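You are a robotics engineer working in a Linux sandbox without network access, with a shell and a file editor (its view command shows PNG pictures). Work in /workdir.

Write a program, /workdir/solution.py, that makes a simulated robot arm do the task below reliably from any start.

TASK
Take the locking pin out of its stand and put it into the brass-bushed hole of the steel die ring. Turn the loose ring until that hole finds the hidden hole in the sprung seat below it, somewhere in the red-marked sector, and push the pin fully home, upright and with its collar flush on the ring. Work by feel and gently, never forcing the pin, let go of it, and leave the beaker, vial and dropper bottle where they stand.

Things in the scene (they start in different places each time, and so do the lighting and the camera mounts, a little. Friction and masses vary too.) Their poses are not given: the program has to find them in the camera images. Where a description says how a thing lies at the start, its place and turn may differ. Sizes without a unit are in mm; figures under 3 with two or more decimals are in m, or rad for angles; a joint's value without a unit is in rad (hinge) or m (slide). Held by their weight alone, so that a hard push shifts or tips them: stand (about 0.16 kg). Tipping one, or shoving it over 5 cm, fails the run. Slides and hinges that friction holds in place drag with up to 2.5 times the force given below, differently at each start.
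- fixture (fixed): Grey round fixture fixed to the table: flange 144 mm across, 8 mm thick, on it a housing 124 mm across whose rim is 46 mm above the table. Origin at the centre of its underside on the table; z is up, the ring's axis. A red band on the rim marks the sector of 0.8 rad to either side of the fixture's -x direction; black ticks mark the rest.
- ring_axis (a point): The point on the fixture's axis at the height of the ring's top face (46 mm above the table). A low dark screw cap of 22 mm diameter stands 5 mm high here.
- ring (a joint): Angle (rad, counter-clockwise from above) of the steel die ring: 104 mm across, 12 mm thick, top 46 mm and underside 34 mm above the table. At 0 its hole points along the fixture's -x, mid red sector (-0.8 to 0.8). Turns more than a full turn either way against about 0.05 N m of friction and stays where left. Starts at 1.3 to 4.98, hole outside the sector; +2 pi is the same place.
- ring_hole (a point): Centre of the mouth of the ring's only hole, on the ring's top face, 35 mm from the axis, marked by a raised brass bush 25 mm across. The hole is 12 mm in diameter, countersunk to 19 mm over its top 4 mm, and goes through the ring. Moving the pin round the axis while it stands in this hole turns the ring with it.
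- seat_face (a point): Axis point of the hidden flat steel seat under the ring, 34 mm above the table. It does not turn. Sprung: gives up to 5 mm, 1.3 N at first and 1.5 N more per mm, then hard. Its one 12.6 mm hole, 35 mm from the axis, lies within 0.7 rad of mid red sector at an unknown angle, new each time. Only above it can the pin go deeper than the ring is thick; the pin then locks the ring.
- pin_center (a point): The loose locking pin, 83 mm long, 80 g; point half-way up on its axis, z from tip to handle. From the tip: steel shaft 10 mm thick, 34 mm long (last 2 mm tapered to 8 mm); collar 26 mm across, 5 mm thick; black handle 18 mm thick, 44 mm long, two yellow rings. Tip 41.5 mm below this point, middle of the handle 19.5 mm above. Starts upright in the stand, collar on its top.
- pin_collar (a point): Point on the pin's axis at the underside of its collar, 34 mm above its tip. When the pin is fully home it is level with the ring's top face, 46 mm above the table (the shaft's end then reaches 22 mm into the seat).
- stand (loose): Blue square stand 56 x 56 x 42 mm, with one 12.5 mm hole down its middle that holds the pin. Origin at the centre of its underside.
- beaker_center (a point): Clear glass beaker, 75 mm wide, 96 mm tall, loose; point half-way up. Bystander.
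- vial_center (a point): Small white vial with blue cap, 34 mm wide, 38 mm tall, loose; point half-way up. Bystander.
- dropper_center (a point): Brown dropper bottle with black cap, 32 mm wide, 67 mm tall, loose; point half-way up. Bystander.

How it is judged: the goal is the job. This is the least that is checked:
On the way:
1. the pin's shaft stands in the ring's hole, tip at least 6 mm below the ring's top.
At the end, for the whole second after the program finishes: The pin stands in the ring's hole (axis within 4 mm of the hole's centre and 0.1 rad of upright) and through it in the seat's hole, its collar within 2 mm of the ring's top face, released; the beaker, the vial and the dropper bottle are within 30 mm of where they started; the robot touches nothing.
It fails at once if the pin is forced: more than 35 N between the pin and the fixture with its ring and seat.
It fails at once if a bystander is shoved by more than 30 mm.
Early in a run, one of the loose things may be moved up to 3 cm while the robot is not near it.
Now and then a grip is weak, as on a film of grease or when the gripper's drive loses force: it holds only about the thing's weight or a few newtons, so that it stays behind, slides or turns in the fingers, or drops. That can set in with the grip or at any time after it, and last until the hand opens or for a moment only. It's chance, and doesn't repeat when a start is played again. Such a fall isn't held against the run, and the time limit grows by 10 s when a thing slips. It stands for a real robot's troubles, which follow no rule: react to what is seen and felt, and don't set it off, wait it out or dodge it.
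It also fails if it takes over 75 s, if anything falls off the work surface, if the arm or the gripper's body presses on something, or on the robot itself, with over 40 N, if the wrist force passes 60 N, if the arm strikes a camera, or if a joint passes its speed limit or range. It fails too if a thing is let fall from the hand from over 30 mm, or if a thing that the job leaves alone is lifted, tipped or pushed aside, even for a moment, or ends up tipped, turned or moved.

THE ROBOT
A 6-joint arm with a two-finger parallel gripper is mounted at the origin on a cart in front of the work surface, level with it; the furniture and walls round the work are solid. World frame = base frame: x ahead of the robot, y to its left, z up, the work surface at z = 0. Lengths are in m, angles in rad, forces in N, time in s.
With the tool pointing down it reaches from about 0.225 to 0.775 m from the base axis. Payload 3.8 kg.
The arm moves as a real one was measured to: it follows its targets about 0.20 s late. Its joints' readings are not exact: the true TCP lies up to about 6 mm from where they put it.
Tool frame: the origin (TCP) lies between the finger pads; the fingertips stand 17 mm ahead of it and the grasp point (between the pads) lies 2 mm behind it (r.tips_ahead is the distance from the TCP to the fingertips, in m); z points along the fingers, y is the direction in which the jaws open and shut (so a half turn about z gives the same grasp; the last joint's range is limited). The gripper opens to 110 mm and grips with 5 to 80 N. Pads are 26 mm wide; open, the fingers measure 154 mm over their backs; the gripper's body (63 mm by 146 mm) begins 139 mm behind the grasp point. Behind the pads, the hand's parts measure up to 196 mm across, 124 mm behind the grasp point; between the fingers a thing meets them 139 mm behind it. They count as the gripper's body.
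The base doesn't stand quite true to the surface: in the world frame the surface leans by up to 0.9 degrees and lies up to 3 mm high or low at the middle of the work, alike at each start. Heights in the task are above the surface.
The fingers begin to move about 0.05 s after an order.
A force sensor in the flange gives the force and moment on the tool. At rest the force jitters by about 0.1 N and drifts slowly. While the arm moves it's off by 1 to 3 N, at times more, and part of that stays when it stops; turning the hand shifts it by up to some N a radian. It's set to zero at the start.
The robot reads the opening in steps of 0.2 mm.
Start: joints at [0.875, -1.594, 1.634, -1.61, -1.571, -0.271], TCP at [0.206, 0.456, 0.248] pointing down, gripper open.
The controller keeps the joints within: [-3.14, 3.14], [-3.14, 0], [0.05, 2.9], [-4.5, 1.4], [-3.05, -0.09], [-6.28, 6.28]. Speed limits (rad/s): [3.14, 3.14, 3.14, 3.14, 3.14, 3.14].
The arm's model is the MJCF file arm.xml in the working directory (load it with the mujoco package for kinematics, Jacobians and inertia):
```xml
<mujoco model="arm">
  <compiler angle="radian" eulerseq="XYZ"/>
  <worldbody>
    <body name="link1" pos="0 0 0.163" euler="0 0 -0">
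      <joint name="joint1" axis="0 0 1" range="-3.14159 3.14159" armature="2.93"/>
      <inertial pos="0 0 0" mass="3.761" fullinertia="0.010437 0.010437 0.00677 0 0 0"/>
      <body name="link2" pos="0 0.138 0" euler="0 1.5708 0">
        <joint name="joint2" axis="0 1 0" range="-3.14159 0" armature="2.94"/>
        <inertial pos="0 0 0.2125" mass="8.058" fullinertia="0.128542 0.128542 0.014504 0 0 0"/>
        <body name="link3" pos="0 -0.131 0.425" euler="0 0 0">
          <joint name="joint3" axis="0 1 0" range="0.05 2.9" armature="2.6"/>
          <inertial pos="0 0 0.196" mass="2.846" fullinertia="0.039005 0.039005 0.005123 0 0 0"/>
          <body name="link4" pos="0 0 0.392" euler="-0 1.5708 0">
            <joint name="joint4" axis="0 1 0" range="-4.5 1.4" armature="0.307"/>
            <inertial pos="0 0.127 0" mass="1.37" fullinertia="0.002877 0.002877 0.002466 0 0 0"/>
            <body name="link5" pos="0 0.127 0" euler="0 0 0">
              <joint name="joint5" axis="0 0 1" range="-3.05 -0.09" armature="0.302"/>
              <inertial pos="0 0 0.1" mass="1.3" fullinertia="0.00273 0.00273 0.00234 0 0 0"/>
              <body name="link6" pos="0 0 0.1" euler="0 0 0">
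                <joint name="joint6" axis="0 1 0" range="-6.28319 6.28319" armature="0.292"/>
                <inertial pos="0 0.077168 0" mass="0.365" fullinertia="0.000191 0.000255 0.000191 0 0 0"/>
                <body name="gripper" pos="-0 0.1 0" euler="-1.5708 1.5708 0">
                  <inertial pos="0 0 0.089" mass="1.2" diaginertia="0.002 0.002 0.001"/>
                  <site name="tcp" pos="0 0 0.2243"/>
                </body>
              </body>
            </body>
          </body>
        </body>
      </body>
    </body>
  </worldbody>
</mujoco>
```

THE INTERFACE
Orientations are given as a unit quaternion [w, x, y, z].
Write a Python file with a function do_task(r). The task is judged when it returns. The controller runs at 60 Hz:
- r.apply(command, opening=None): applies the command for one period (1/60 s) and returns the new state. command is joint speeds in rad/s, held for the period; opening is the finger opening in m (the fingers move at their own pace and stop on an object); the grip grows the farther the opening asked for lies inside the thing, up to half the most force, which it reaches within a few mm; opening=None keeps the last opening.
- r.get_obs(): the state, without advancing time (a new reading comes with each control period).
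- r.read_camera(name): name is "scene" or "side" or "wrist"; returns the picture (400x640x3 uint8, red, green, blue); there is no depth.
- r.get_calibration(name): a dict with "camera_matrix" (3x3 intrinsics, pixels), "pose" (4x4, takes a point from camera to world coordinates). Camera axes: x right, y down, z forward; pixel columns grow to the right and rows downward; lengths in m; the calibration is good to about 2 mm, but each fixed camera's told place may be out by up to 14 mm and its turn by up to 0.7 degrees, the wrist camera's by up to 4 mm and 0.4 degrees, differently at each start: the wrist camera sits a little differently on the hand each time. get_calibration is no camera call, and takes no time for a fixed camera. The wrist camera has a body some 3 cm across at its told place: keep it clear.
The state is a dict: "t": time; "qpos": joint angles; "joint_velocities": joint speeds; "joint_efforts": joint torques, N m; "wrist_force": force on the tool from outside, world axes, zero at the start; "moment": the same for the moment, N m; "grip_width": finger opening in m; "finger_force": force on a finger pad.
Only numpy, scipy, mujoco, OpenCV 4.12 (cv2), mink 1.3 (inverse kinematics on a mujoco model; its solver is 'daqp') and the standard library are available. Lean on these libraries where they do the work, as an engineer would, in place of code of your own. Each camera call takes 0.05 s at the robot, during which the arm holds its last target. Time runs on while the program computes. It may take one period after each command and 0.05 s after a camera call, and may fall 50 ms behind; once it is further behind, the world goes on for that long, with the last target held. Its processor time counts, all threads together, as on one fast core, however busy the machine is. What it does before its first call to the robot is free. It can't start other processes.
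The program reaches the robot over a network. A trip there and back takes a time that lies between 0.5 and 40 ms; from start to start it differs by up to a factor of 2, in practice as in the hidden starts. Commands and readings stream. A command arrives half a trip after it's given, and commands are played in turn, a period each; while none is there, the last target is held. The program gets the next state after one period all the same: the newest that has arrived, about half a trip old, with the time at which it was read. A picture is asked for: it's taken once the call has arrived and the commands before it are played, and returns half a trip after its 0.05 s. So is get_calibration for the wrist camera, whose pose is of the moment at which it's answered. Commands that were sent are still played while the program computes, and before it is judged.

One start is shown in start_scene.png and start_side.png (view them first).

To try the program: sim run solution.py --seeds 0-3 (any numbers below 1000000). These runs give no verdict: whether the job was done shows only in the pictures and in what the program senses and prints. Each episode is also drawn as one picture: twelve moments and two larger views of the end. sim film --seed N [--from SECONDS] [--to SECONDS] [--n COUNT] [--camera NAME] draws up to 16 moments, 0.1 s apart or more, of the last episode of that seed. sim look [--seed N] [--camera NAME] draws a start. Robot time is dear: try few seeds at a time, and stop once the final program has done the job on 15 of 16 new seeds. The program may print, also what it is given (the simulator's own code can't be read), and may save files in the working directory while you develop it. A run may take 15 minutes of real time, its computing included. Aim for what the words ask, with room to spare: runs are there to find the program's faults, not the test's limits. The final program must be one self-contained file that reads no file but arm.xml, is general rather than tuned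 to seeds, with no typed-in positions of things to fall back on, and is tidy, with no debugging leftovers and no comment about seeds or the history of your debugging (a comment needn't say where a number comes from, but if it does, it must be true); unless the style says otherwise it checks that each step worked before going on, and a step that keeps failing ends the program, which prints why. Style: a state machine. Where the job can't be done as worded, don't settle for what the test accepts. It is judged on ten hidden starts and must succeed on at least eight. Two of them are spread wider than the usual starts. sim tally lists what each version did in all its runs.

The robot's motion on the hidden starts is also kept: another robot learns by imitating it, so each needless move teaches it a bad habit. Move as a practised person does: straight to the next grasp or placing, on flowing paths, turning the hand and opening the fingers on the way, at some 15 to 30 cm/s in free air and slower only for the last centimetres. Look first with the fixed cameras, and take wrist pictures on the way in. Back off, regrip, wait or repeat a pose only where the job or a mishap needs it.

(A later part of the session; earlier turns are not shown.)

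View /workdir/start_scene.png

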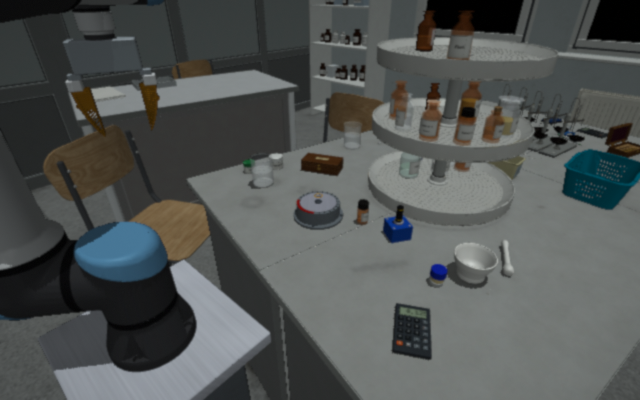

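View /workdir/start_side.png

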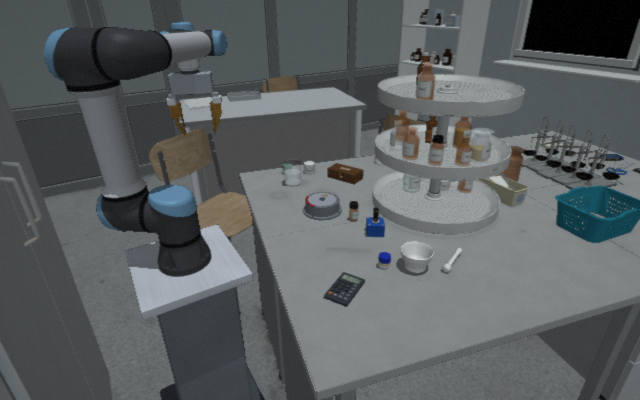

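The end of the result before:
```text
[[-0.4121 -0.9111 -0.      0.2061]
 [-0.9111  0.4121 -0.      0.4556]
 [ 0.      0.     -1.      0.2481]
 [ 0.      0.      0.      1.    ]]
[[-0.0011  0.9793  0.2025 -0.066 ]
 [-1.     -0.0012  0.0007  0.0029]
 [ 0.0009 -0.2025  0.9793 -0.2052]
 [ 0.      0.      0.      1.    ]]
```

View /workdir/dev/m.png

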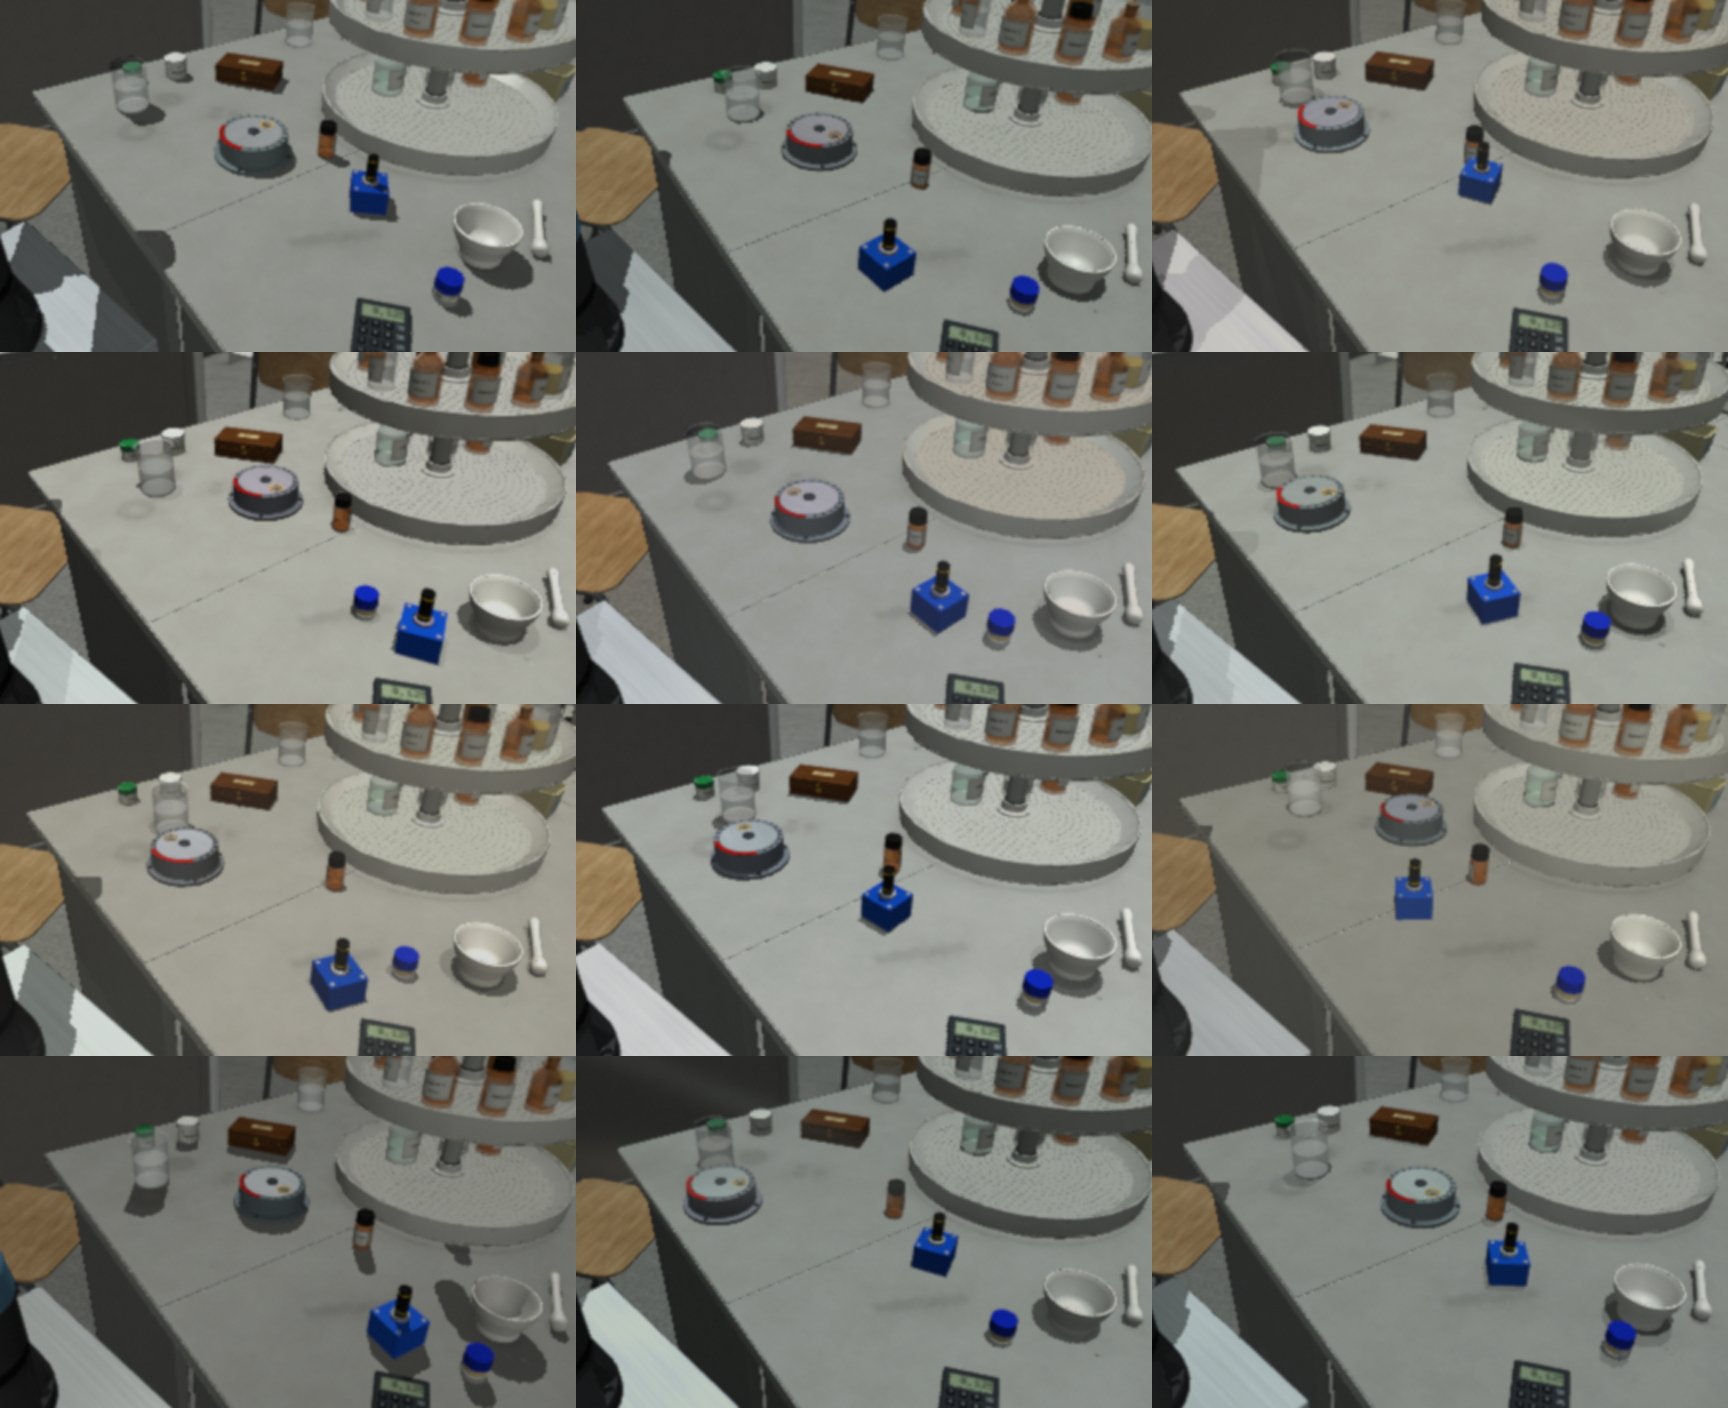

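```bash
cd /workdir; cat > dev/g.py <<'E'
import pickle,glob,numpy as np,cv2
np.set_printoptions(precision=3,suppress=True)
d=pickle.load(open(glob.glob('dev/p0_*')[0],'rb'))
def ray(c,uv):
    K,T=d[c][1]['camera_matrix'],d[c][1]['pose'];return T[:3,3],T[:3,:3]@np.linalg.solve(K,[*uv,1])
def bp(c,uv,z):
    o,v=ray(c,uv);return o+v*(z-o[2])/v[2]
def tri(a,b):
    A=0;B=0
    for c,uv in(('scene',a),('side',b)):
        o,v=ray(c,uv);v/=np.linalg.norm(v);P=np.eye(3)-np.outer(v,v);A=A+P;B=B+P@o
    return np.linalg.solve(A,B)
cv2.imwrite('dev/m.png',np.vstack([cv2.resize(d[c][0][:,:,::-1],None,fx=2,fy=2,interpolation=cv2.INTER_CUBIC) for c in('scene','side')]))
print('fix',tri((317,200),(322,199)),'stand',tri((399,221),(375,219)),'drop',tri((363,203),(354,205)))
print('car',tri((439,180),(433,196)))
for uv in[(369,175),(380,195),(410,212),(450,217),(500,210)]:print(bp('scene',uv,0.02))
# top-down rectification
X,Y=np.meshgrid(np.arange(0.1,1.1,.001),np.arange(.7,-.6,-.001))
o=[]
for c in('scene','side'):
    K,T=d[c][1]['camera_matrix'],d[c][1]['pose']
    P=(np.stack([X,Y,0*X],-1)-T[:3,3])@T[:3,:3]@K.T
    im=cv2.remap(d[c][0][:,:,::-1].copy(),(P[...,0]/P[...,2]).astype('f4'),(P[...,1]/P[...,2]).astype('f4'),cv2.INTER_LINEAR)
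    im[::100]=255;im[:,::100]=255;o.append(im)
cv2.imwrite('dev/m2.png',np.hstack(o))
E
python dev/g.py
```

View /workdir/dev/m2.png

```text
fix [ 0.59   0.149 -0.055] stand [ 0.619 -0.145 -0.02 ] drop [ 0.635 -0.006 -0.028]
car [ 0.953 -0.1   -0.051]
[0.715 0.032 0.02 ]
[ 0.636 -0.065  0.02 ]
[ 0.614 -0.177  0.02 ]
[ 0.658 -0.27   0.02 ]
[ 0.769 -0.356  0.02 ]
```

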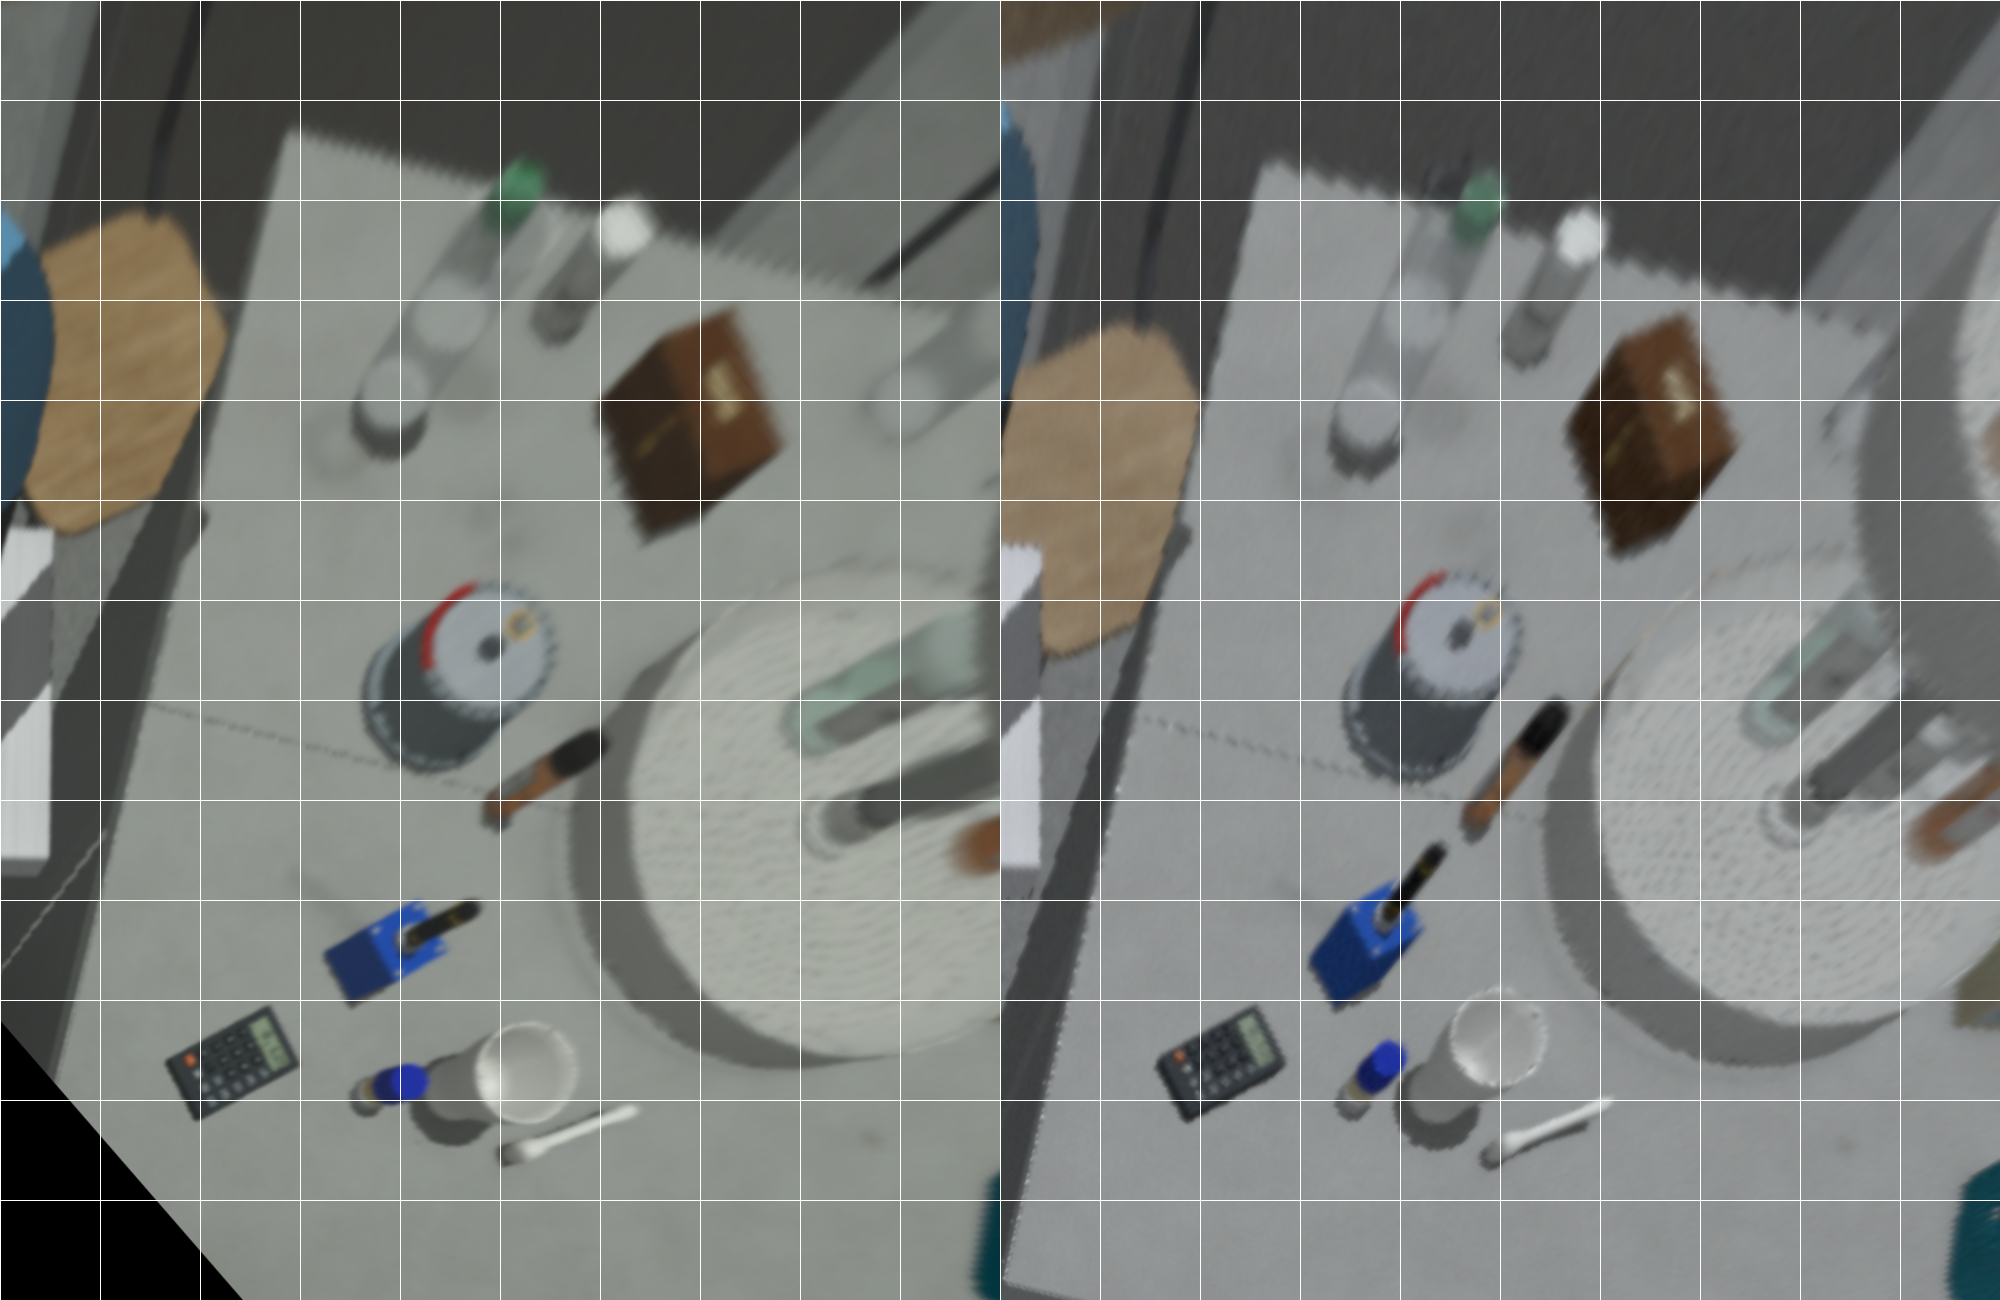

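```bash
cd /workdir; cat > dev/core.py <<'E'
import cv2, mink, mujoco, numpy as np
from scipy.spatial.transform import Rotation
cv2.setNumThreads(1)
DT=1/60
def hand(yaw):
    c,s=np.cos(yaw),np.sin(yaw)
    return np.array([[c,s,0],[s,-c,0],[0,0,-1.]])
class Arm:
    def __init__(s,r,model):
        s.r=r;s.m=model;s.d=mujoco.MjData(model);s.obs=r.get_obs()
        s.cfg=mink.Configuration(model);s.cfg.update(np.array(s.obs['qpos']))
        s.task=mink.FrameTask('tcp','site',1.0,0.3)
        T=s.fk(s.obs['qpos']);s.p=T[:3,3].copy();s.R=T[:3,:3].copy()
        s.moves=[];s.opening=None;s.log=[]
        s.mount=np.linalg.inv(T)@r.get_calibration('wrist')['pose']
    def fk(s,q):
        s.d.qpos[:]=q;mujoco.mj_kinematics(s.m,s.d);T=np.eye(4);T[:3,:3]=s.d.site_xmat[0].reshape(3,3);T[:3,3]=s.d.site_xpos[0];return T
    def add(s,dp,T,dr=(0,0,0)):
        s.moves.append([np.array(dp,float),np.array(dr,float),0,max(1,round(T/DT))])
    def goal(s):
        return s.p+sum((m[0]*(1-mj(m[2]/m[3])) for m in s.moves),np.zeros(3))
    def step(s,v=np.zeros(3)):
        for m in s.moves:
            k=mj((m[2]+1)/m[3])-mj(m[2]/m[3]);m[2]+=1
            s.p=s.p+k*m[0];s.R=Rotation.from_rotvec(k*m[1]).as_matrix()@s.R
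        s.moves=[m for m in s.moves if m[2]<m[3]];s.p=s.p+v*DT
        s.task.set_target(mink.SE3.from_rotation_and_translation(mink.SO3.from_matrix(s.R),s.p))
        v=np.clip(mink.solve_ik(s.cfg,[s.task],DT,'daqp',damping=1e-6),-2.6,2.6)
        s.cfg.integrate_inplace(v,DT);s.obs=s.r.apply(v,s.opening)
        s.log.append((dict(s.obs),s.cfg.q.copy(),s.p.copy()))
def mj(u): return u**3*(10-15*u+6*u*u)
def rect(img,K,T,X,Y,z):
    P=(np.stack([X,Y,0*X+z],-1)-T[:3,3])@T[:3,:3]@K.T
    return cv2.remap(img,(P[...,0]/P[...,2]).astype('f4'),(P[...,1]/P[...,2]).astype('f4'),cv2.INTER_LINEAR)
def coarse(img,K,T):
    X,Y=np.meshgrid(np.arange(.25,.78,.003),np.arange(-.55,.5,.003))
    a=rect(img,K,T,X,Y,.046).astype('f4')+10
    red=np.clip((a[...,0]-1.5*np.maximum(a[...,1],a[...,2]))/a[...,0],0,1)*(a[...,1]<1.25*a[...,2])
    u,v=np.meshgrid(*[np.arange(-25,26)*.003]*2);rr=np.hypot(u,v);th=np.arctan2(v,u)
    best=(-1,)
    for ang in np.arange(0,2*np.pi,np.pi/12):
        t=((abs(rr-.058)<.005)&(np.cos(th-ang)>np.cos(.8))).astype('f4');t=t/t.sum()-(rr<.075)/(rr<.075).sum()
        sc=cv2.filter2D(red.astype('f4'),-1,t.astype('f4'));i=np.unravel_index(sc.argmax(),sc.shape)
        if sc[i]>best[0]:best=(sc[i],X[i],Y[i],ang)
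    a=rect(img,K,T,X,Y,.021).astype('f4')+5
    blue=((a[...,2]>1.8*a[...,0])&(a[...,2]>1.4*a[...,1])).astype('f4')
    sc=cv2.GaussianBlur(blue,(0,0),9);i=np.unravel_index(sc.argmax(),sc.shape)
    return np.array(best),np.array([sc[i],X[i],Y[i]])
E
cat > dev/t1.py <<'E'
from core import *
import pickle,glob
np.set_printoptions(precision=3,suppress=True)
d=pickle.load(open(glob.glob('p0_*')[0],'rb'))
K,T=d['scene'][1]['camera_matrix'],d['scene'][1]['pose']
for i in [1]+list(range(3,15)):
    print(*coarse(cv2.imread(f'../pics/look_{i}.png')[...,::-1].copy(),K,T))
E
cd dev; python t1.py; cd ..
cat dev/core.py - > dev/probe1.py <<'E'
import pickle,time
def do_task(r):
    m=mujoco.MjModel.from_xml_path('arm.xml')
    a=Arm(r,m);pics=[]
    def snap(c='wrist'):
        o0=r.get_obs();im=r.read_camera(c);o1=r.get_obs();cal=r.get_calibration(c);o2=r.get_obs()
        pics.append((c,im,cal,o0,o1,o2,len(a.log)));return im,cal
    im,cal=snap('scene');snap('side');snap()
    f,s=coarse(im,cal['camera_matrix'],cal['pose']);print(f,s)
    yaw0=np.arctan2(a.R[1,0],a.R[0,0]);yaw=-0.2
    def run(every=0):
        n=0
        while a.moves:
            a.step();n+=1
            if every and n%every==0:snap()
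    def wait(T):
        for _ in range(int(T*60)):a.step()
    a.opening=.045
    a.add(np.r_[s[1:],.17]-a.p,3.5,(0,0,yaw-yaw0));run(30);wait(.6);snap()
    a.add((0,0,-.05),.7);run();wait(.6);snap()
    a.add((0,0,.05),.7);a.opening=.018
    a.add((f[1]-s[1],f[2]-s[2],0),2);run(25);wait(.6);snap()
    a.add((.04,0,-.03),.7);run();wait(.6);snap()
    pickle.dump((pics,a.log,a.mount),open('dev/p1_%d.pkl'%time.time_ns(),'wb'))
E
sim run dev/probe1.py --seeds 1-2
```

```text
[0.307 0.385 0.131 3.403] [ 0.68   0.529 -0.205]
[0.342 0.523 0.035 2.618] [ 0.611  0.523 -0.205]
[0.352 0.523 0.056 3.142] [ 0.596  0.349 -0.223]
[0.313 0.49  0.203 2.618] [ 0.61   0.511 -0.133]
[0.325 0.55  0.029 2.88 ] [ 0.538  0.409 -0.349]
[0.213 0.469 0.029 2.88 ] [ 0.599  0.409 -0.265]
[0.298 0.406 0.155 2.88 ] [ 0.6    0.4   -0.235]
[0.288 0.433 0.113 3.403] [ 0.542  0.349 -0.268]
[0.397 0.433 0.149 3.403] [ 0.67   0.451 -0.145]
[0.134 0.613 0.101 2.88 ] [ 0.585  0.415 -0.076]
[0.276 0.565 0.026 2.618] [ 0.614  0.403 -0.319]
[0.226 0.415 0.209 2.88 ] [ 0.612  0.508 -0.193]
[0.327 0.55  0.023 2.88 ] [ 0.621  0.478 -0.208]
seed 1: ran (11.93 s, 0.12 s of it while the program computed)
  peaks (forces smoothed over 0.04 s; joint_speed as a share of its limit): {'wrist_N': 2.22, 'joint_speed': 0.57}
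  printed:
    [0.31325871 0.403      0.146      3.66519143] [ 0.69089025  0.565      -0.184     ]
seed 2: ran (11.85 s, 0.07 s of it while the program computed)
  peaks (forces smoothed over 0.04 s; joint_speed as a share of its limit): {'wrist_N': 2.21, 'joint_speed': 0.59}
  printed:
    [0.33846518 0.517      0.035      2.61799388] [ 0.62174606  0.526      -0.202     ]
seed 1 drawn, picture: /workdir/pics/film_3_1.png
seed 2 drawn, picture: /workdir/pics/film_3_2.png
2 run
```

```bash
cd /workdir/dev; cat > t2.py <<'E'
from core import *
import pickle,glob
np.set_printoptions(precision=4,suppress=True,linewidth=150)
for n,f in enumerate(sorted(glob.glob('p1_*'))):
    pics,log,mount=pickle.load(open(f,'rb'));print(mount,pics[2][2]['camera_matrix'])
    for p in pics:print(p[0],p[3]['t'],p[4]['t'],p[5]['t'],p[6])
    ims=[p[1][...,::-1] for p in pics[3:]];ims+=[0*ims[0]]*3
    cv2.imwrite(f'w{n}.png',np.vstack([np.hstack(ims[i:i+3]) for i in range(0,len(ims)-3,3)]))
E
python t2.py
```

View /workdir/dev/w0.png

View /workdir/pics/film_3_1.png

```text
[[-0.0011  0.9793  0.2025 -0.0659]
 [-1.     -0.0012  0.0007  0.0029]
 [ 0.0009 -0.2025  0.9793 -0.2052]
 [ 0.      0.      0.      1.    ]] [[384.476    0.     321.5002]
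 [  0.     384.476  196.7491]
 [  0.       0.       1.    ]]
scene 0.0083 0.0667 0.0667 0
side 0.0667 0.1167 0.1167 0
wrist 0.1167 0.175 0.1833 0
wrist 0.7583 0.825 0.825 30
wrist 1.325 1.3833 1.3917 60
wrist 1.8917 1.9583 1.9583 90
wrist 2.4583 2.5167 2.525 120
wrist 3.025 3.0917 3.0917 150
wrist 3.5917 3.65 3.6583 180
wrist 4.1583 4.225 4.2333 210
wrist 4.8333 4.8917 4.9 246
wrist 6.2 6.2667 6.275 324
wrist 6.6917 6.75 6.7583 349
wrist 7.175 7.2417 7.25 374
wrist 7.6667 7.725 7.7333 399
wrist 8.15 8.2083 8.2167 424
wrist 9.15 9.2083 9.2167 480
wrist 10.5167 10.575 10.5833 558
[[-0.0011  0.9793  0.2024 -0.0659]
 [-1.     -0.0012  0.0007  0.0029]
 [ 0.0009 -0.2024  0.9793 -0.2052]
 [ 0.      0.      0.      1.    ]] [[384.476    0.     321.5002]
 [  0.     384.476  196.7491]
 [  0.       0.       1.    ]]
scene 0.0083 0.0583 0.0583 0
side 0.0583 0.1167 0.1167 0
wrist 0.1167 0.175 0.1833 0
wrist 0.75 0.8083 0.8167 30
wrist 1.3167 1.3833 1.3833 60
wrist 1.8833 1.9417 1.95 90
wrist 2.45 2.5083 2.5167 120
wrist 3.0167 3.075 3.0833 150
wrist 3.5833 3.6417 3.65 180
wrist 4.15 4.2167 4.2167 210
wrist 4.8167 4.875 4.8833 246
wrist 6.1833 6.25 6.25 324
wrist 6.6667 6.725 6.7333 349
wrist 7.15 7.2083 7.2167 374
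wrist 7.6333 7.7 7.7 399
wrist 8.1167 8.175 8.1833 424
wrist 9.1167 9.1833 9.1833 480
wrist 10.4833 10.5417 10.55 558
```

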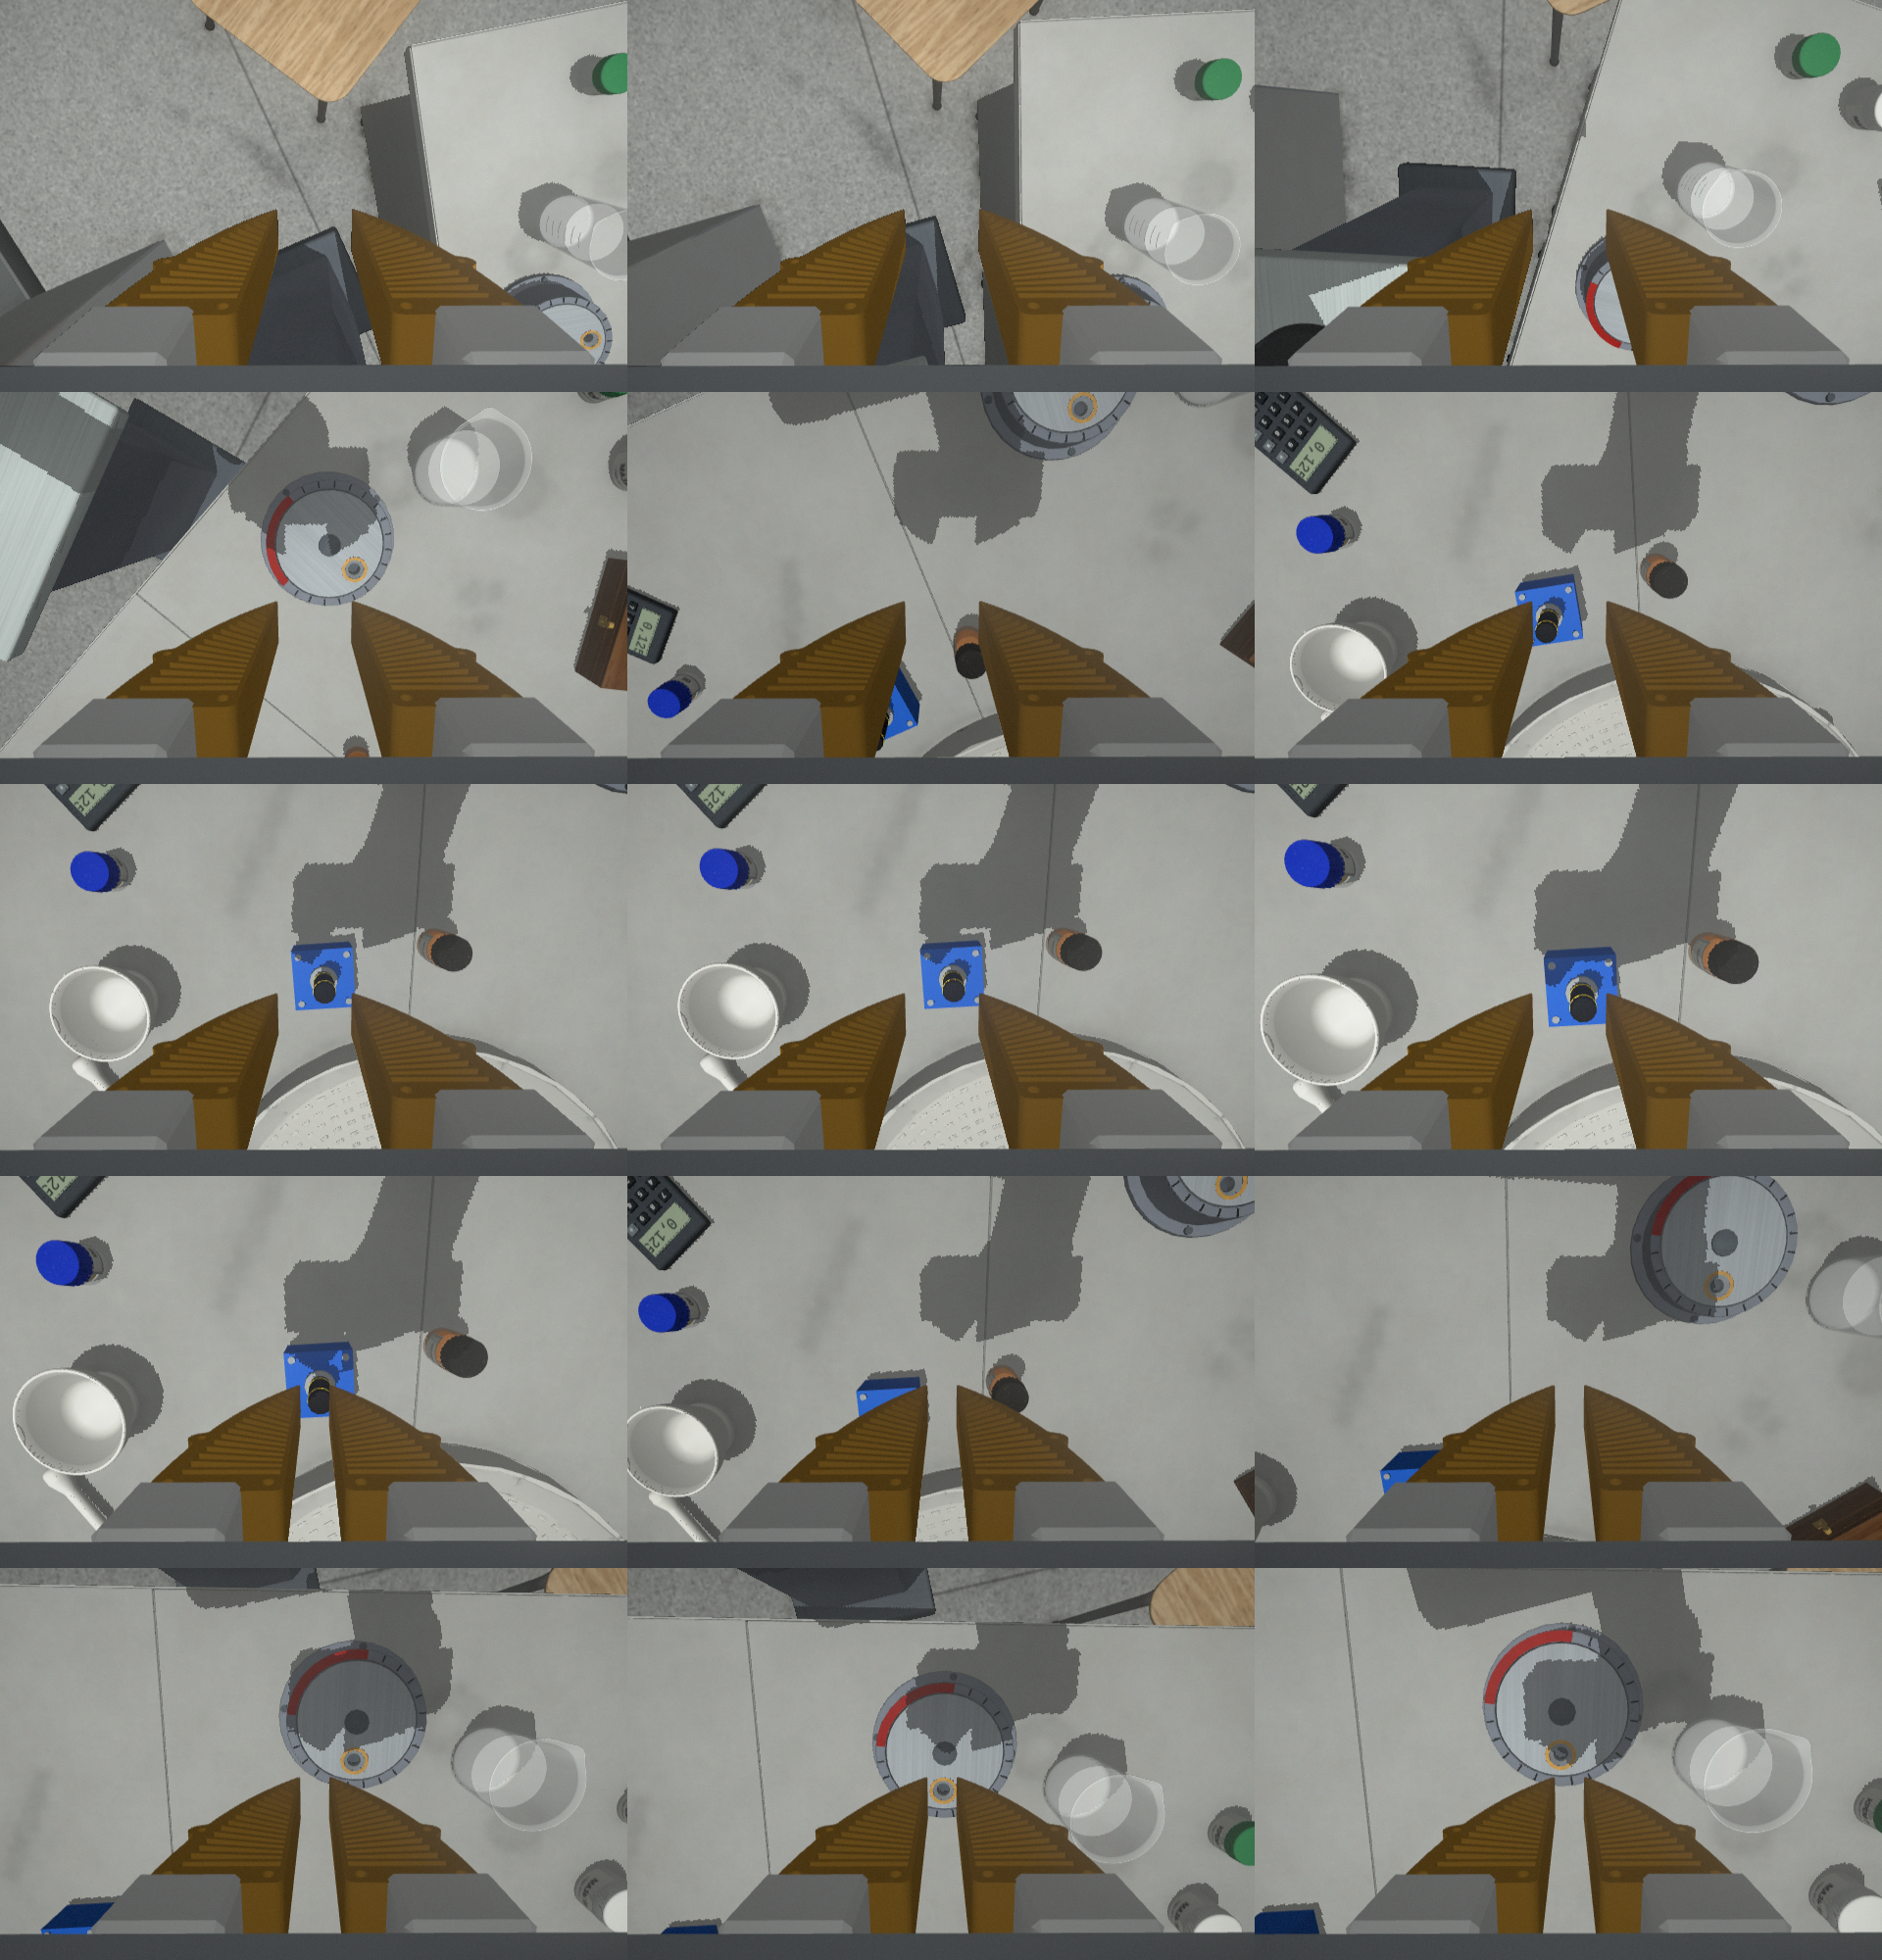

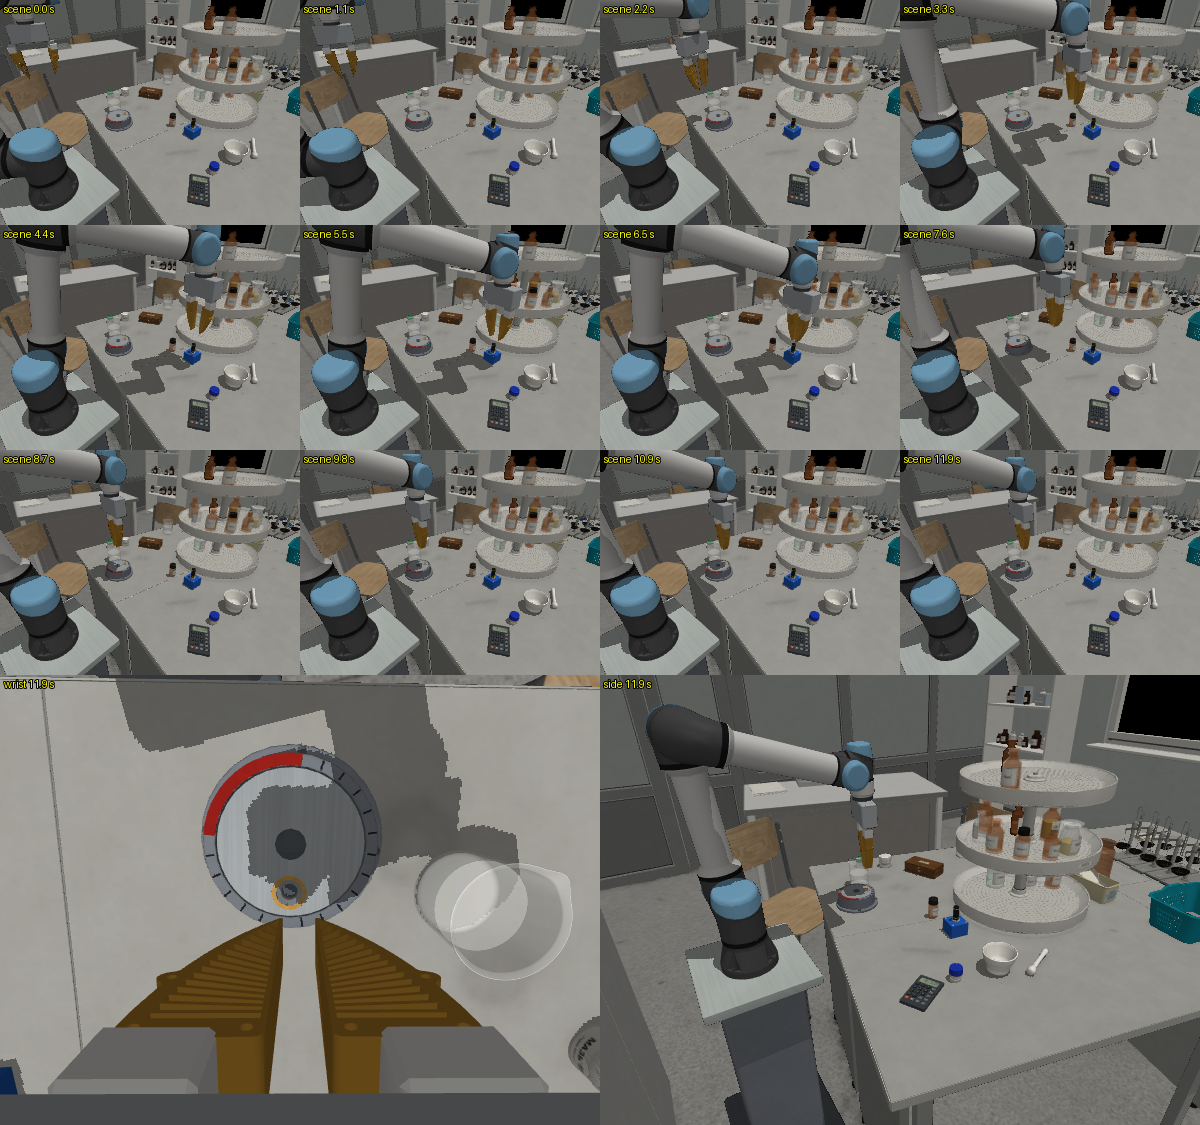

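```bash
cd /workdir/dev; cat > t3.py <<'E'
from core import *
import pickle,glob
np.set_printoptions(precision=4,suppress=True,linewidth=150)
rows=[]
for n,f in enumerate(sorted(glob.glob('p1_*'))):
    pics,log,mount=pickle.load(open(f,'rb'))
    z=lambda i,x,y:cv2.resize(pics[i][1][y:y+200,x:x+200,::-1],None,fx=3.2,fy=3.2,interpolation=cv2.INTER_CUBIC)
    rows.append(np.hstack([z(11,225,110),z(16,225,70),z(17,225,40)]))
    t=np.array([l[0]['t'] for l in log]);F=np.array([l[0]['wrist_force'] for l in log])
    print(np.c_[t,F,[l[0]['grip_width'] for l in log]][::15])
cv2.imwrite('m.png',np.vstack(rows))
E
python t3.py
```

View /workdir/dev/m.png

```text
[[ 0.275  -0.1325 -0.1251 -0.3289  0.1104]
 [ 0.525   0.0762  0.3432  0.1439  0.0509]
 [ 0.8417  0.2807  0.3181  0.5127  0.0451]
 [ 1.0917 -0.6237  1.7143  0.3807  0.0449]
 [ 1.4083  2.2545  0.6488 -0.3242  0.0449]
 [ 1.6583  0.8274  4.0119 -0.7001  0.0449]
 [ 1.975   3.5362  2.2795  0.1836  0.0449]
 [ 2.225   4.3048  6.7707 -0.0092  0.0449]
 [ 2.5417  3.9538  5.853   0.1414  0.0449]
 [ 2.7917  2.1061  8.8595  1.3991  0.0449]
 [ 3.1083  3.3881  7.6372 -0.41    0.0451]
 [ 3.3583  0.036  10.9865 -0.1275  0.0451]
 [ 3.675   0.668  10.6934 -0.6646  0.0451]
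 [ 3.925   0.1846 11.6077 -0.3143  0.0451]
 [ 4.25    0.0921 11.6495 -0.2337  0.0451]
 [ 4.5    -0.0073 12.2063  0.3002  0.0451]
 [ 4.75   -0.0909 12.3458 -0.1224  0.0451]
 [ 5.0667 -0.2443 11.793   0.2901  0.0451]
 [ 5.3167  0.0218 11.7035  1.5667  0.0451]
 [ 5.5667  1.2945 12.1132  0.4315  0.0451]
 [ 5.8167  0.2281 11.5899  0.0529  0.0451]
 [ 6.0667  0.0402 11.7908  0.3727  0.0451]
 [ 6.3917 -0.1146 11.7615  0.5992  0.0334]
 [ 6.6417  0.4412 11.0045 -0.7713  0.018 ]
 [ 6.9583 -0.0664 11.1538  0.0902  0.018 ]
 [ 7.2833 -0.3754 12.2351 -0.272   0.018 ]
 [ 7.5333  0.5462 10.5666 -0.5916  0.018 ]
 [ 7.85   -0.2263 11.6667  0.1241  0.018 ]
 [ 8.1    -0.4068 11.8972  0.5437  0.018 ]
 [ 8.4167  0.3885 11.7148  0.5451  0.018 ]
 [ 8.6667 -0.0268 11.6905  0.1056  0.018 ]
 [ 8.9167  0.0554 11.5285  0.1303  0.018 ]
 [ 9.2333  0.3212 11.5822  0.2724  0.018 ]
 [ 9.4833 -0.1986 11.6083  0.603   0.018 ]
 [ 9.7333  0.1477 11.5891  0.7212  0.018 ]
 [ 9.9833  0.5126 12.0001 -0.279   0.018 ]
 [10.2333  0.211  11.4848  0.5377  0.018 ]
 [10.4833  0.0999 11.6647  0.629   0.018 ]]
[[ 0.2667  0.116  -0.0671  0.0557  0.1104]
 [ 0.5167 -0.1958 -0.1178 -0.1209  0.0509]
 [ 0.8333 -0.2103 -0.535   0.2597  0.0451]
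 [ 1.0833 -0.0633  0.2634  0.0687  0.0449]
 [ 1.4     1.3257 -1.1773 -1.1581  0.0449]
 [ 1.65   -0.3979  1.8809  0.0601  0.0449]
 [ 1.9667  1.5005  0.4052  0.0539  0.0449]
 [ 2.2167 -0.2819  3.4259 -0.5549  0.0449]
 [ 2.5333  0.943   0.6879  0.2029  0.0449]
 [ 2.7833 -0.8682  4.1762 -1.5478  0.0449]
 [ 3.1     0.1948  2.3104 -0.6531  0.0451]
 [ 3.35   -0.5751  2.9016  0.6977  0.0451]
 [ 3.6667 -1.2084  2.0279  0.4191  0.0451]
 [ 3.9167 -1.926   4.023   0.2549  0.0451]
 [ 4.2333 -2.3389  3.9186  0.417   0.0451]
 [ 4.4833 -1.6145  4.1052  0.3994  0.0451]
 [ 4.7333 -1.3814  4.3376  0.6242  0.0451]
 [ 5.05   -1.7809  4.2029  0.6787  0.0451]
 [ 5.3    -1.9892  4.0098  0.3935  0.0451]
 [ 5.55   -2.0629  3.4785 -0.1512  0.0451]
 [ 5.8    -1.6632  3.4573  0.4552  0.0451]
 [ 6.05   -2.2315  3.7785  0.6758  0.0451]
 [ 6.3667 -1.7126  3.8024  0.5745  0.0334]
 [ 6.6167 -1.9953  2.5385 -1.4699  0.018 ]
 [ 6.9333 -1.5302  2.7247  0.5897  0.018 ]
 [ 7.25   -2.1912  4.2692  0.4124  0.018 ]
 [ 7.5    -1.2765  2.796  -0.1379  0.018 ]
 [ 7.8167 -2.1927  2.9258  0.5081  0.018 ]
 [ 8.0667 -2.3364  4.0838  0.8447  0.018 ]
 [ 8.3833 -1.6786  3.3742  0.3382  0.018 ]
 [ 8.6333 -1.7916  2.9298 -0.0414  0.018 ]
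 [ 8.8833 -1.5734  2.9    -0.0705  0.018 ]
 [ 9.2    -1.6745  3.175  -0.0622  0.018 ]
 [ 9.45   -2.3845  3.4071  0.4649  0.018 ]
 [ 9.7    -1.5629  3.1376  0.5488  0.018 ]
 [ 9.95   -1.6332  3.7058 -0.2743  0.018 ]
 [10.2    -2.0276  3.4362  0.2308  0.018 ]
 [10.45   -2.0173  3.6094 -0.0581  0.018 ]]
```

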